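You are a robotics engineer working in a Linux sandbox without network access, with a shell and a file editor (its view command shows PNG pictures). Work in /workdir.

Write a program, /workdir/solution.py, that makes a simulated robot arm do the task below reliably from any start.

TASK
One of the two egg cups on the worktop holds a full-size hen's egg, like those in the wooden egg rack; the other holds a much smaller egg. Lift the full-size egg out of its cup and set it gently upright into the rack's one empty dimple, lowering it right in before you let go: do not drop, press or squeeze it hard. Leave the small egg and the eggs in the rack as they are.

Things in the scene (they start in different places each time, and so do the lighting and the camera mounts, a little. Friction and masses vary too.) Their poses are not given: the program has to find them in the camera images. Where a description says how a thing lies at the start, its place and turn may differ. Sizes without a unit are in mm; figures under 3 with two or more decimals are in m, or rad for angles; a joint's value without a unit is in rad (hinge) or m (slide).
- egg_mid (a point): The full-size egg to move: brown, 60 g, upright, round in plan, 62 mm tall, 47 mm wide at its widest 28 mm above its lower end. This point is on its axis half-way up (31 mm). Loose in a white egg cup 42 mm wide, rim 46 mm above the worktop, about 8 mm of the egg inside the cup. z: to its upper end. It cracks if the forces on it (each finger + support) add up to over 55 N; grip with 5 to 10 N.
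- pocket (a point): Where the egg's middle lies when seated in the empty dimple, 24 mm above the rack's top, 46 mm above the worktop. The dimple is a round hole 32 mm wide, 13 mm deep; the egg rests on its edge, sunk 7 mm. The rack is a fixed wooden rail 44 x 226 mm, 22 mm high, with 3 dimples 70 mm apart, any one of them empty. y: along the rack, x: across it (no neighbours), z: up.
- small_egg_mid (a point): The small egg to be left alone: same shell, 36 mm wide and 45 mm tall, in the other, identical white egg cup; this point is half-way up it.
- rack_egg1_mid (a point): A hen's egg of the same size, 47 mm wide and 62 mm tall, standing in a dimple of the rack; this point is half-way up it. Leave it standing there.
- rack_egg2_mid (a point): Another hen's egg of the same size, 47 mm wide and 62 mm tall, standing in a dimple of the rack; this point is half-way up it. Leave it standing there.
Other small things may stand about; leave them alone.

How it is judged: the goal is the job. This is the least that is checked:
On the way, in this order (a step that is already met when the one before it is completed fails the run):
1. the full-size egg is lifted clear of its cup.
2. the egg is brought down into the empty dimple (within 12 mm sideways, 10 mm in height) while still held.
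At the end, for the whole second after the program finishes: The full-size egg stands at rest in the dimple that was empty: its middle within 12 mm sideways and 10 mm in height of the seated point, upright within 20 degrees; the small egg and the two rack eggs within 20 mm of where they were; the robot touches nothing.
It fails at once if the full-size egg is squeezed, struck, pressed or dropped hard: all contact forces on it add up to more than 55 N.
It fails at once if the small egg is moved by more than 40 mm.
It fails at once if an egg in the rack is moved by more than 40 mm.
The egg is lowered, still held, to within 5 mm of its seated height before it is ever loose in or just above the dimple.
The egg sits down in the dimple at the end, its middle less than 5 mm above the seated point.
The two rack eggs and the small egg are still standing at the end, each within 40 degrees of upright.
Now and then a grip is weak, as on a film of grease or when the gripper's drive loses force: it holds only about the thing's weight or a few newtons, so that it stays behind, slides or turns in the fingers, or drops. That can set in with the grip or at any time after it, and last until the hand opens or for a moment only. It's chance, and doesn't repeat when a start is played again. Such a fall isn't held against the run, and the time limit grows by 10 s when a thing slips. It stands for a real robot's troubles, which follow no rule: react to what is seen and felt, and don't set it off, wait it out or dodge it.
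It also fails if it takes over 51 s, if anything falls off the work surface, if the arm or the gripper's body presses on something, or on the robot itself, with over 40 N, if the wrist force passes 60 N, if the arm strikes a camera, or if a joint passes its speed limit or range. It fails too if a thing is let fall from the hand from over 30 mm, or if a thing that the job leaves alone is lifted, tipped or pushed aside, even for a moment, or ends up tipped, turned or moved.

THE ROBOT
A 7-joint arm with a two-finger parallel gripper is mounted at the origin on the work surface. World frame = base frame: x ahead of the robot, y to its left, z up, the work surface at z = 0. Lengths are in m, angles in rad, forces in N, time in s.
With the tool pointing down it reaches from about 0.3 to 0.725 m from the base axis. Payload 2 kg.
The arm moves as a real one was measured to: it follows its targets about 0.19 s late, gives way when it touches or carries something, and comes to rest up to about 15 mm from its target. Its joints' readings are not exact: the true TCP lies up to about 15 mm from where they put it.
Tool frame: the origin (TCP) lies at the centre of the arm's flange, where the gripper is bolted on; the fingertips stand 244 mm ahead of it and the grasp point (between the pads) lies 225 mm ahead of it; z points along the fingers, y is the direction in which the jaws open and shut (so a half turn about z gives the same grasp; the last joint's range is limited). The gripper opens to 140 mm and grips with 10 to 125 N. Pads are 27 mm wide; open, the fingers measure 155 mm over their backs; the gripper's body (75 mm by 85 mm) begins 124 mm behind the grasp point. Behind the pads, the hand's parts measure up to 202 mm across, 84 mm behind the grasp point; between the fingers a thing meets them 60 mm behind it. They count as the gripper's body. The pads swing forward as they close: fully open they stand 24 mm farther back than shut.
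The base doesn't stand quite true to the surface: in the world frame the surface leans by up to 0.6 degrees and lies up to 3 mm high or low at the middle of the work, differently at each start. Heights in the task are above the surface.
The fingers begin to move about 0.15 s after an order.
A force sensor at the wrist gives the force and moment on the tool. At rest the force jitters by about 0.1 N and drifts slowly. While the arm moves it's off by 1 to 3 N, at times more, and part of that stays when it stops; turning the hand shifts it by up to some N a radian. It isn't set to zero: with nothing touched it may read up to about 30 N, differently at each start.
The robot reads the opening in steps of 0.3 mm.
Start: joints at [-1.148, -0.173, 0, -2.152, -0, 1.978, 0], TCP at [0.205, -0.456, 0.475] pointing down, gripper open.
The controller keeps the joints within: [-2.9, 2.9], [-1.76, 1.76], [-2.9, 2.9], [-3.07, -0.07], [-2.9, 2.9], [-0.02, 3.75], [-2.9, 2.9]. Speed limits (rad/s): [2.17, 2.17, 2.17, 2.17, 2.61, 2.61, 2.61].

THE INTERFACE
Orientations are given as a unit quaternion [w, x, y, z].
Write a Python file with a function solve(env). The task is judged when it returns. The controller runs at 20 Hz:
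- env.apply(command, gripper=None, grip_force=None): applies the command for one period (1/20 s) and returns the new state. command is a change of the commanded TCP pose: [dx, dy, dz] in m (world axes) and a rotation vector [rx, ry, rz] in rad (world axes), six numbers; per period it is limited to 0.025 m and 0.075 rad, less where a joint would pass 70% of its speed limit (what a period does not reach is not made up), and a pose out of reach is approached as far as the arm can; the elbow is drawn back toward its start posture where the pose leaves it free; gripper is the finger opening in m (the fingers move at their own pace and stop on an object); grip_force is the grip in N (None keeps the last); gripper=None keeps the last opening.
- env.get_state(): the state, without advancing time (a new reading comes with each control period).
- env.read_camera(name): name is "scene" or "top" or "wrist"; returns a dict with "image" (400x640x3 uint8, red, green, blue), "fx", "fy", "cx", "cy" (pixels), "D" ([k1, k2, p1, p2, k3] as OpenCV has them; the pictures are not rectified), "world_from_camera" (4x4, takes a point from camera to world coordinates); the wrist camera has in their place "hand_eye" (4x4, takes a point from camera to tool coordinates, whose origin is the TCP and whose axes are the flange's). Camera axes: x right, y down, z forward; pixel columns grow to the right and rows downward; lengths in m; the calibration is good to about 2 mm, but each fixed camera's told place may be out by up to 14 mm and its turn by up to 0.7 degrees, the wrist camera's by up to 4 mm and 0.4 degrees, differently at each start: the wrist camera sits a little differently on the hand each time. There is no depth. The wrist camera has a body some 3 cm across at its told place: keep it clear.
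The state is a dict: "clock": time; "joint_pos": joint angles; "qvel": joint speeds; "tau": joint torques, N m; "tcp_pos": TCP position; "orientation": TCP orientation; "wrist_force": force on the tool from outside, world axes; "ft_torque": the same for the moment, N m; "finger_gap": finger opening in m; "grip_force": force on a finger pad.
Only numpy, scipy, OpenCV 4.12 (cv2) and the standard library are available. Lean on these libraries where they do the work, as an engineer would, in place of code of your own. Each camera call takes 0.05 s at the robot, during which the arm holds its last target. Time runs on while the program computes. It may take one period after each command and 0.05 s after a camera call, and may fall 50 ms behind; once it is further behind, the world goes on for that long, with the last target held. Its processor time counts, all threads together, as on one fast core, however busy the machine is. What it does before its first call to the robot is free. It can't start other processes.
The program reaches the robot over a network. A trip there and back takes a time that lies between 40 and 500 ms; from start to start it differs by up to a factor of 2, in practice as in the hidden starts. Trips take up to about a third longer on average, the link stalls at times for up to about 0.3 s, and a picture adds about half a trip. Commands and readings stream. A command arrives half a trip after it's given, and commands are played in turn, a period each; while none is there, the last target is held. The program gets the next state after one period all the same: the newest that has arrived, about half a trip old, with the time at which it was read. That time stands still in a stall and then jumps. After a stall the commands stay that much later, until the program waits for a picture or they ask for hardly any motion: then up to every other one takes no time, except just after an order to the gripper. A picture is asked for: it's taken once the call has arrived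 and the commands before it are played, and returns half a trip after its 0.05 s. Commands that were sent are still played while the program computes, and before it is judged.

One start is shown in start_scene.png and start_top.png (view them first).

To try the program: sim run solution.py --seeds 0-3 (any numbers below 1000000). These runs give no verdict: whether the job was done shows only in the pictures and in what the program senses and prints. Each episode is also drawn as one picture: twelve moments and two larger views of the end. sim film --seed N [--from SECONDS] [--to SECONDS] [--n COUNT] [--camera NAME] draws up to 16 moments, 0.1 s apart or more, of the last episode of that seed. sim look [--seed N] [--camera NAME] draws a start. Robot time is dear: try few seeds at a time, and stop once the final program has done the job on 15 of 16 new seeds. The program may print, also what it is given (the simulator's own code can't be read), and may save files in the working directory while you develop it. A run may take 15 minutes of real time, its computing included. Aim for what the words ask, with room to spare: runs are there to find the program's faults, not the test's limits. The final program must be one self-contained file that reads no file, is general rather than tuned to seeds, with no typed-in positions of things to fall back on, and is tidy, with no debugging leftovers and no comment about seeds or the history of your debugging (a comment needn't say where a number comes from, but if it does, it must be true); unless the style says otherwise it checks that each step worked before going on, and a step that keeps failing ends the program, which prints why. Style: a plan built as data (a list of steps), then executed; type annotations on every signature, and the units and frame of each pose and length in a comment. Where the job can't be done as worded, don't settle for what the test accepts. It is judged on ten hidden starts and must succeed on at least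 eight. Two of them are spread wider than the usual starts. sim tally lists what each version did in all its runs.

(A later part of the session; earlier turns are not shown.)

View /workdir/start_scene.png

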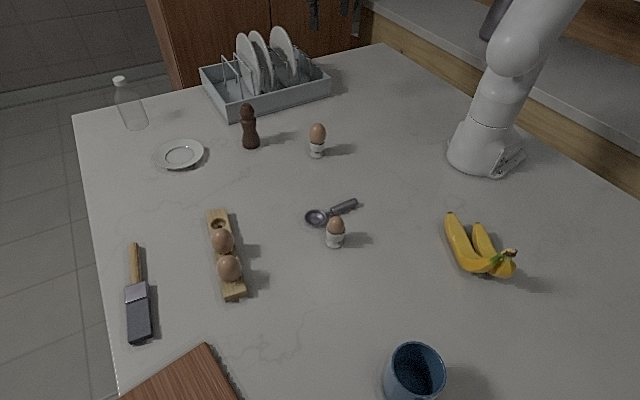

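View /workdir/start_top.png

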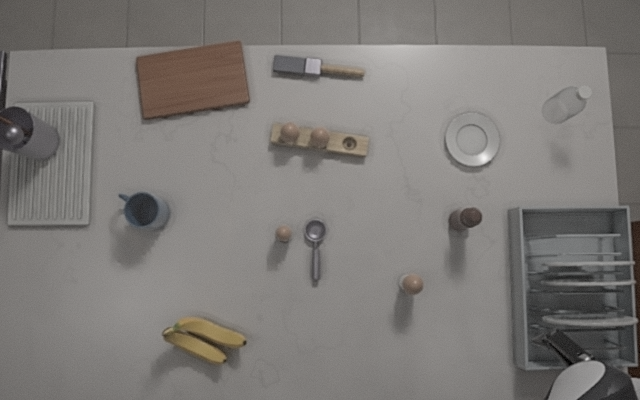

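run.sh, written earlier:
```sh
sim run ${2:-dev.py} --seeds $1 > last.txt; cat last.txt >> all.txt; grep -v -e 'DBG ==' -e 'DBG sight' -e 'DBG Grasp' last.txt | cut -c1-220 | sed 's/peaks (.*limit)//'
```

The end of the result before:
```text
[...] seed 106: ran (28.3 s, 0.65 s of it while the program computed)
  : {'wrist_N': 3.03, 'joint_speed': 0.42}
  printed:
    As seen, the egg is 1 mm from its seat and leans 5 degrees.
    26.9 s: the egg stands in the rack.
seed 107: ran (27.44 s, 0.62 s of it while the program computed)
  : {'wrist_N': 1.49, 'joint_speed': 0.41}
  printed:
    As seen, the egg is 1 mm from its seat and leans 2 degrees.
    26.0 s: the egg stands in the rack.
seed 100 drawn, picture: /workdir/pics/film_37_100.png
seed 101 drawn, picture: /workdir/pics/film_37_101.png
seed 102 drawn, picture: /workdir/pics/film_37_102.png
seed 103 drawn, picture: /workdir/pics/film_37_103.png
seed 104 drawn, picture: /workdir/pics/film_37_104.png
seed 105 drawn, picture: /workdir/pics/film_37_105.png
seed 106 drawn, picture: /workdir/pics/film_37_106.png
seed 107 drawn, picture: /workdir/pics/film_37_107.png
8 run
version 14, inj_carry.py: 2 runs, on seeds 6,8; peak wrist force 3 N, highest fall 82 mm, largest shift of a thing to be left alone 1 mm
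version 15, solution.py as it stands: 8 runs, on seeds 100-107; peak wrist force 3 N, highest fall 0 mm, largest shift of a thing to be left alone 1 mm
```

```bash
cd /workdir; sh run.sh 108-115 solution.py; sim tally | tail -1; python3 -c "
import cv2,glob,numpy as np
o=[]
for s in range(100,116):
    im=cv2.imread(glob.glob(f'pics/film_*_{s}.png')[-1]); a=cv2.resize(im[675:,:600],(400,300)); b=np.vstack([cv2.resize(im[:225,:300],(200,150)),cv2.resize(im[450:675,900:],(200,150))])
    cv2.putText(a,str(s),(5,40),0,.7,(0,255,255),2); o.append(np.hstack([b,a]))
o+=[o[0]*0]*2
cv2.imwrite('m.png',np.vstack([np.hstack(o[i:i+3]) for i in range(0,18,3)]))"
```

View /workdir/m.png

```text
seed 108: ran (26.92 s, 0.65 s of it while the program computed)
  : {'wrist_N': 2.05, 'joint_speed': 0.41}
  printed:
    As seen, the egg is 1 mm from its seat and leans 1 degrees.
    25.5 s: the egg stands in the rack.
seed 109: ran (31.33 s, 0.73 s of it while the program computed)
  : {'wrist_N': 2.44, 'joint_speed': 0.38}
  printed:
    As seen, the egg is 1 mm from its seat and leans 5 degrees.
    29.9 s: the egg stands in the rack.
seed 110: ran (33.1 s, 0.71 s of it while the program computed)
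  : {'wrist_N': 2.33, 'joint_speed': 0.42}
  printed:
    14.8 s: grip failed: a poor grip, 46 mm wide with 3.7 N.
    As seen, the egg is 1 mm from its seat and leans 5 degrees.
    31.7 s: the egg stands in the rack.
seed 111: ran (28.22 s, 0.64 s of it while the program computed)
  : {'wrist_N': 3.69, 'joint_speed': 0.38}
  printed:
    As seen, the egg is 1 mm from its seat and leans 7 degrees.
    26.8 s: the egg stands in the rack.
seed 112: ran (30.34 s, 0.63 s of it while the program computed)
  : {'wrist_N': 1.41, 'joint_speed': 0.41}
  printed:
    As seen, the egg is 1 mm from its seat and leans 4 degrees.
    28.9 s: the egg stands in the rack.
seed 113: ran (29.07 s, 0.59 s of it while the program computed)
  : {'wrist_N': 1.51, 'joint_speed': 0.43}
  printed:
    As seen, the egg is 2 mm from its seat and leans 4 degrees.
    27.6 s: the egg stands in the rack.
seed 114: ran (11.02 s, 0.23 s of it while the program computed)
  : {'wrist_N': 4.41, 'joint_speed': 0.57}
  printed:
    7.1 s: measure_rack failed: the egg rack is not in view.
    8.3 s: measure_rack failed: the egg rack is not in view.
    9.6 s: measure_rack failed: the rack is not clear in the wrist picture.
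    Giving up, with no tries or time left: the rack is not clear in the wrist picture.
seed 115: ran (33.27 s, 0.57 s of it while the program computed)
  : {'wrist_N': 2.72, 'joint_speed': 0.39}
  printed:
    13.1 s: grip failed: a poor grip, 47 mm wide with 1.1 N.
    As seen, the egg is 2 mm from its seat and leans 3 degrees.
    31.9 s: the egg stands in the rack.
seed 108 drawn, picture: /workdir/pics/film_45_108.png
seed 109 drawn, picture: /workdir/pics/film_45_109.png
seed 110 drawn, picture: /workdir/pics/film_45_110.png
seed 111 drawn, picture: /workdir/pics/film_45_111.png
seed 112 drawn, picture: /workdir/pics/film_45_112.png
seed 113 drawn, picture: /workdir/pics/film_45_113.png
seed 114 drawn, picture: /workdir/pics/film_45_114.png
seed 115 drawn, picture: /workdir/pics/film_45_115.png
8 run
version 15, solution.py as it stands: 16 runs, on seeds 100-115; peak wrist force 4 N, highest fall 0 mm, largest shift of a thing to be left alone 1 mm
```

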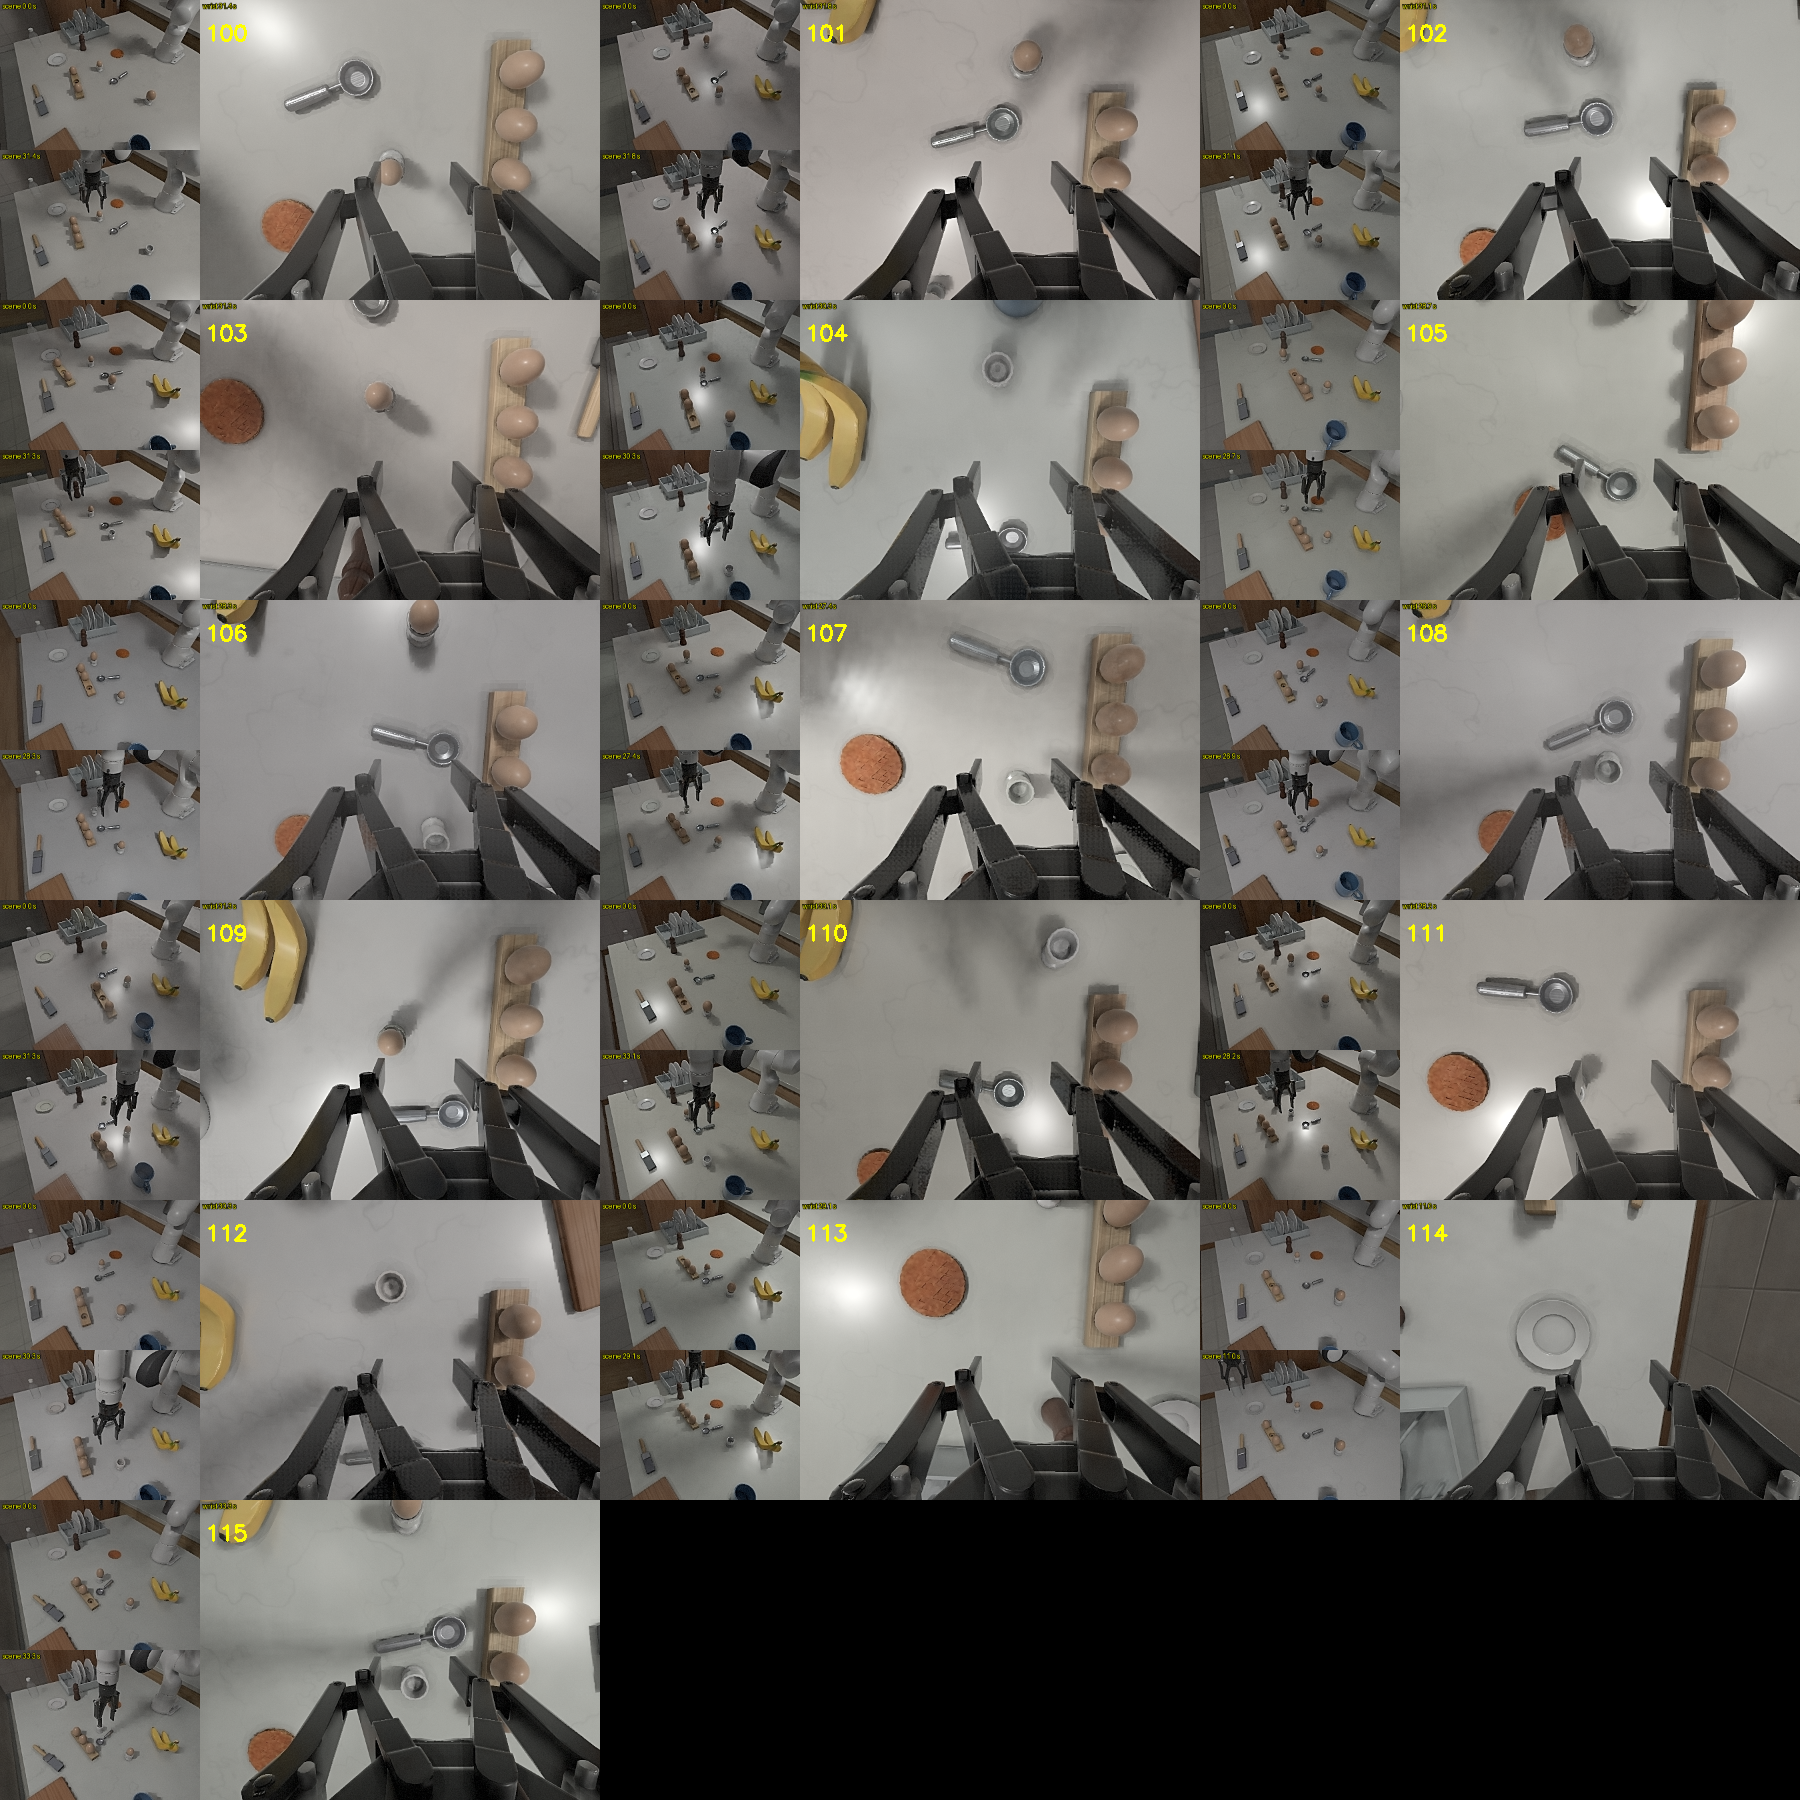

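```bash
cd /workdir; mkdir -p tops; for s in 114 $(seq 300 359); do p=$(sim look --seed $s --camera top | awk '{print $2}'); cp $p tops/$s.png; done
cat > t11.py <<'E'
from src import *; import pickle,glob
np.set_printoptions(precision=3,suppress=True)
s=pickle.load(open('data/p93924.pkl','rb'))['top']; T=s['world_from_camera']; o=[]
for f in sorted(glob.glob('tops/*.png')):
    im=cv2.imread(f); v=View(np.ascontiguousarray(im[...,::-1]),np.array([[s['fx'],0,s['cx']],[0,s['fy'],s['cy']],[0,0,1]]),s['D'],T[:3,3].copy(),Rotation.from_matrix(T[:3,:3]))
    r=find_rack(v,v.on_plane(v.matrix[:2,2],.022)[0],.55,.005,np.radians(np.arange(-140.,40,5))); B=sorted(egg_blobs(v,.066),key=lambda b:-b.width)
    print(f[5:8],r.middle[:2],round(norm(r.middle),2),round(np.degrees(r.yaw)),[round(b.width*1e3) for b in B])
    P=lambda p:tuple(v.project(p)[0].round().astype(int).tolist())
    cv2.circle(im,P(r.dimple(r.empty)),11,(0,255,0),1); cv2.circle(im,P(B[0].middle),15,(0,0,255),1)
    o.append(cv2.resize(im[90:330,170:490],(240,180)))
    if '114' in f: cv2.imwrite('z.png',im)
o+=[o[0]*0]*3
cv2.imwrite('m.png',np.vstack([np.hstack(o[i:i+8]) for i in range(0,64,8)]))
E
python3 t11.py
```

View /workdir/z.png

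View /workdir/m.png

```text
114 [ 0.676 -0.054] 0.68 -85 [41, 32]
300 [ 0.566 -0.004] 0.57 -95 [39, 34, 29]
301 [ 0.536 -0.079] 0.54 -80 [41, 31]
302 [0.611 0.151] 0.63 -90 [41, 32]
303 [ 0.571 -0.009] 0.57 -95 [42, 33]
304 [0.586 0.076] 0.59 -85 [42, 30]
305 [0.691 0.041] 0.69 -85 [40, 30]
306 [ 0.716 -0.064] 0.72 -80 [40, 28]
307 [0.596 0.066] 0.6 -80 [37, 29]
308 [ 0.646 -0.089] 0.65 -90 [41, 34]
309 [ 0.516 -0.164] 0.54 -90 [41, 33]
310 [0.606 0.201] 0.64 -85 [43, 31]
311 [0.681 0.031] 0.68 -85 [39, 31, 26]
312 [ 0.646 -0.079] 0.65 -100 [40, 32]
313 [ 0.691 -0.139] 0.7 -95 [41, 32]
314 [0.561 0.131] 0.58 -85 [39, 29]
315 [0.556 0.076] 0.56 -85 [39, 32]
316 [ 0.646 -0.139] 0.66 -90 [42, 32]
317 [ 0.566 -0.009] 0.57 -85 [39, 28]
318 [0.691 0.126] 0.7 -100 [39, 28]
319 [0.706 0.021] 0.71 -95 [41, 29]
320 [0.716 0.041] 0.72 -85 [40, 32]
321 [ 0.591 -0.029] 0.59 -85 [41, 32]
322 [0.696 0.031] 0.7 -95 [40, 28]
323 [ 0.511 -0.014] 0.51 -85 [41, 32]
324 [0.691 0.121] 0.7 -95 [41, 31]
325 [ 0.706 -0.119] 0.72 -85 [40, 30]
326 [0.526 0.001] 0.53 -80 [43, 33]
327 [ 0.691 -0.074] 0.7 -95 [40, 30]
328 [ 0.606 -0.004] 0.61 -85 [42, 32]
329 [ 0.561 -0.019] 0.56 -80 [40, 34, 30, 25]
330 [0.561 0.141] 0.58 -95 [41, 32]
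331 [ 0.716 -0.004] 0.72 -95 [41, 32]
332 [0.666 0.091] 0.67 -85 [39, 29]
333 [0.626 0.151] 0.64 -85 [40, 27]
334 [0.601 0.006] 0.6 -95 [38, 30, 24]
335 [0.526 0.031] 0.53 -90 [41, 30]
336 [ 0.671 -0.004] 0.67 -100 [40, 32]
337 [ 0.591 -0.049] 0.59 -80 [40, 31]
338 [ 0.641 -0.004] 0.64 -90 [40, 31]
339 [ 0.706 -0.014] 0.71 -80 [40, 32]
340 [ 0.686 -0.104] 0.69 -85 [39, 28]
341 [ 0.691 -0.049] 0.69 -80 [39, 28]
342 [0.536 0.006] 0.54 -100 [42, 31]
343 [ 0.681 -0.049] 0.68 -100 [40, 30]
344 [0.581 0.056] 0.58 -95 [40, 29]
345 [ 0.601 -0.029] 0.6 -100 [41, 32]
346 [ 0.671 -0.064] 0.67 -100 [41, 31]
347 [ 0.536 -0.109] 0.55 -95 [42, 29]
348 [ 0.676 -0.114] 0.69 -85 [41, 30]
349 [0.666 0.116] 0.68 -95 [39, 31]
350 [ 0.626 -0.049] 0.63 -90 [42, 30]
351 [ 0.646 -0.109] 0.66 -90 [38, 29]
352 [ 0.591 -0.039] 0.59 -85 [39, 29]
353 [0.556 0.026] 0.56 -85 [41, 33]
354 [ 0.641 -0.069] 0.64 -80 [40, 29]
355 [0.631 0.056] 0.63 -90 [38, 28, 23]
356 [0.651 0.036] 0.65 -95 [41, 31]
357 [0.681 0.016] 0.68 -80 [40, 29]
358 [ 0.606 -0.059] 0.61 -85 [30, 30, 28]
359 [0.591 0.101] 0.6 -80 [41, 31]
```

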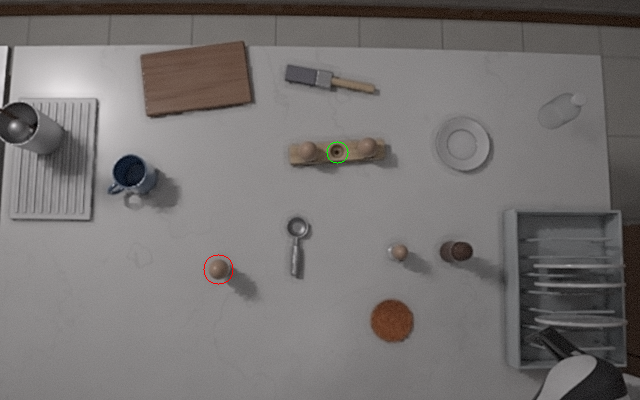

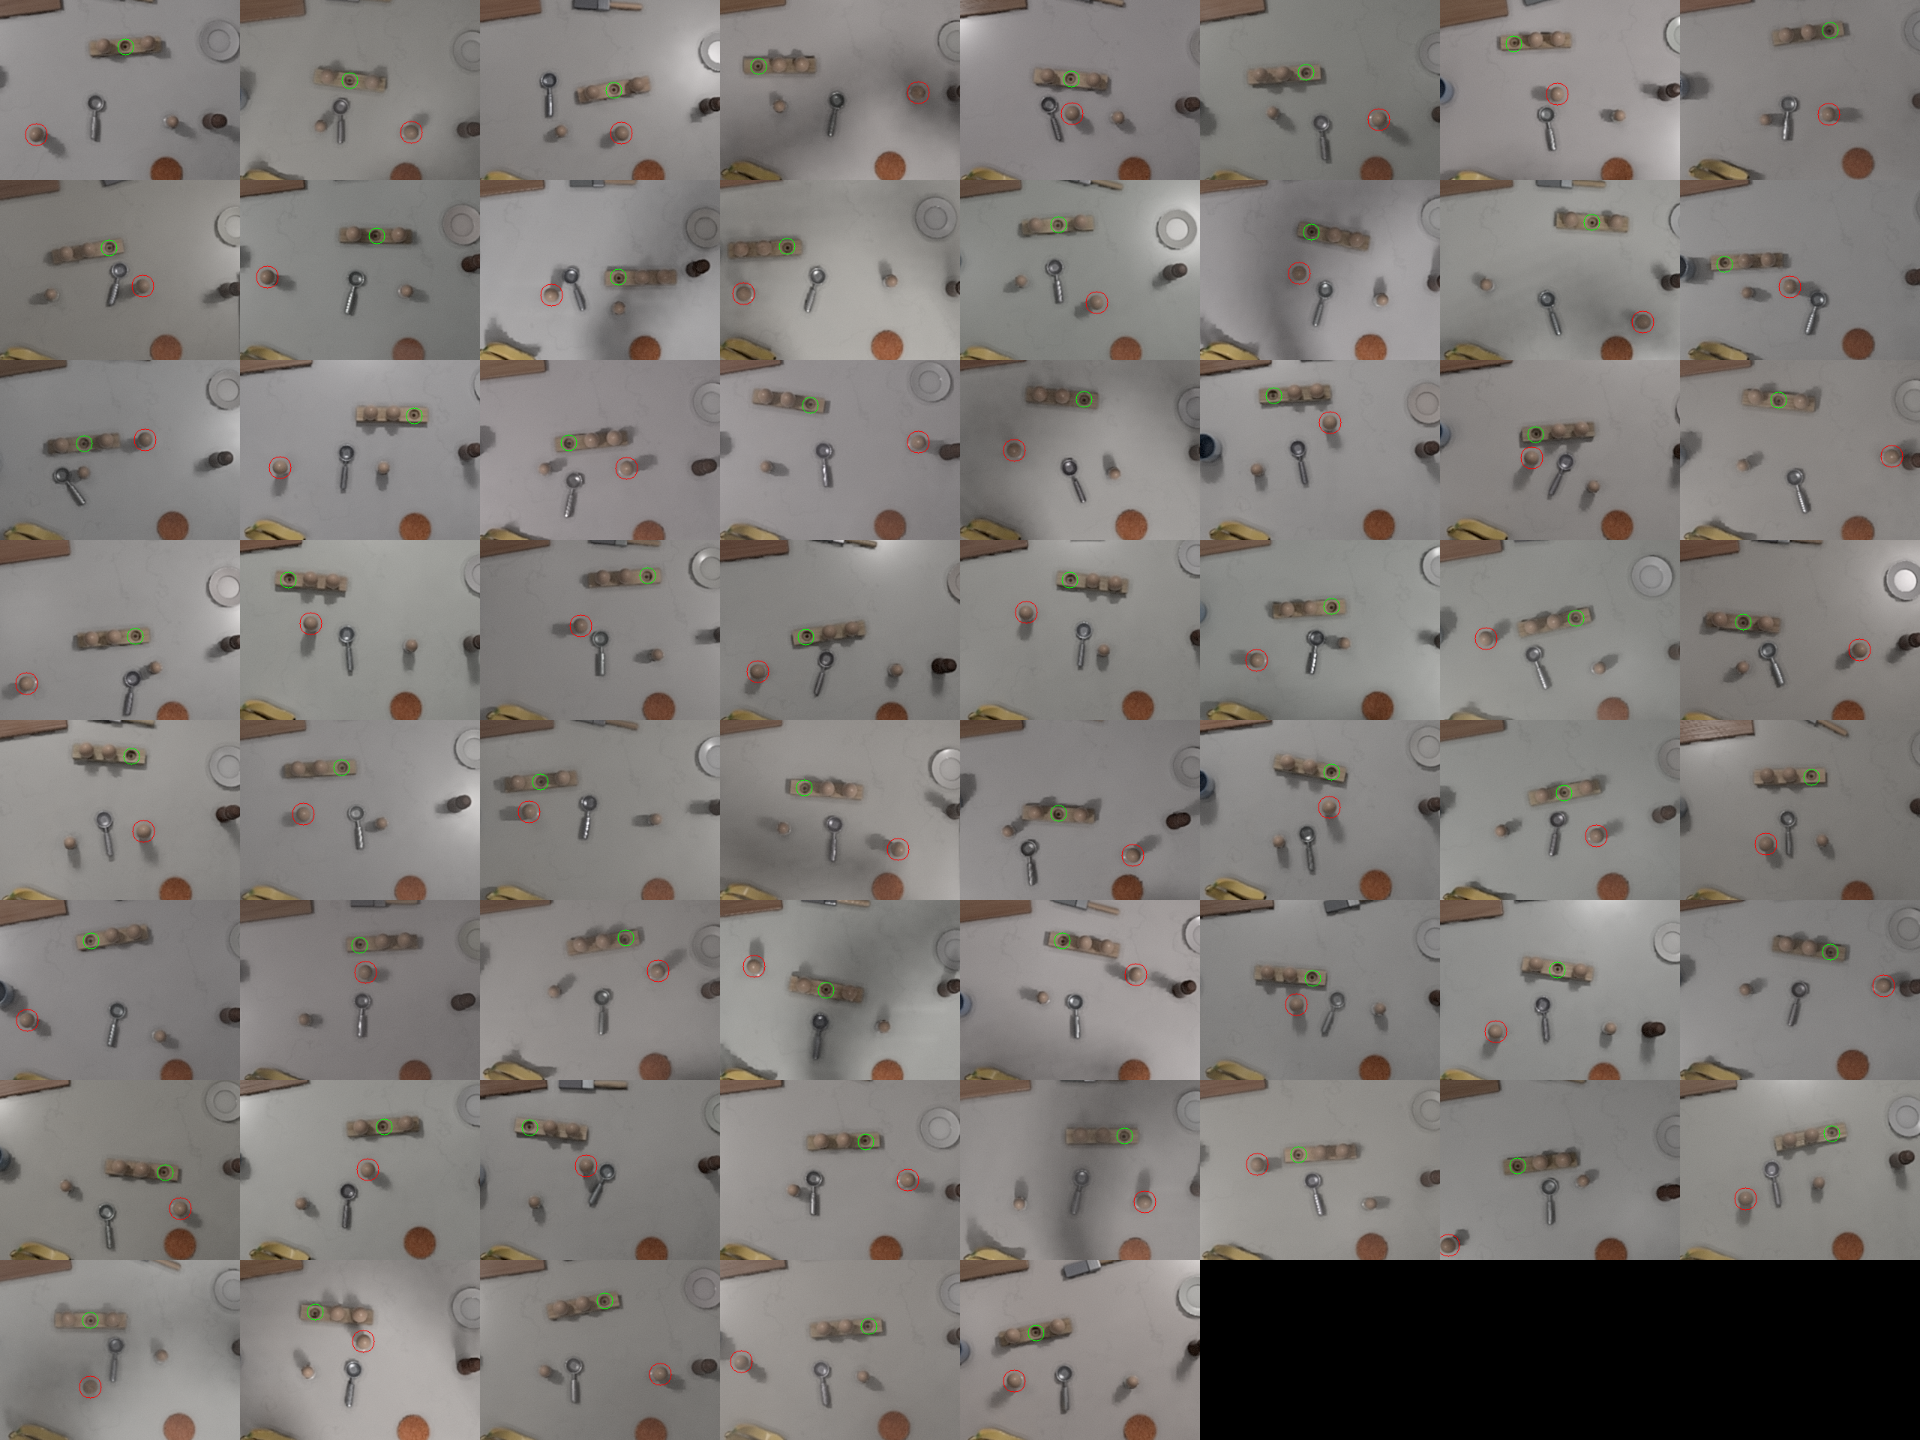

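```bash
cd /workdir; p=$(sim look --seed 358 | awk '{print $2}'); python3 -c "
from src import *
im=cv2.imread('tops/358.png'); w=cv2.applyColorMap(np.clip(warmth(im[...,::-1])*400+40,0,255).astype(np.uint8),cv2.COLORMAP_TURBO)
z=lambda a:cv2.resize(a[195:255,150:246],(640,400),interpolation=0)
cv2.imwrite('m.png',np.vstack([np.hstack([im,w,cv2.imread('$p')]),np.hstack([z(im),z(w),0*im])]))
print(warmth(im[...,::-1])[226,184:214].round(2))"
```

View /workdir/m.png

```text
[-0.    0.01  0.02  0.04  0.07  0.1   0.13  0.14  0.15  0.15  0.15  0.15
  0.15  0.16  0.16  0.16  0.16  0.16  0.16  0.15  0.15  0.14  0.12  0.09
  0.05  0.03  0.02  0.01  0.01  0.  ]
```

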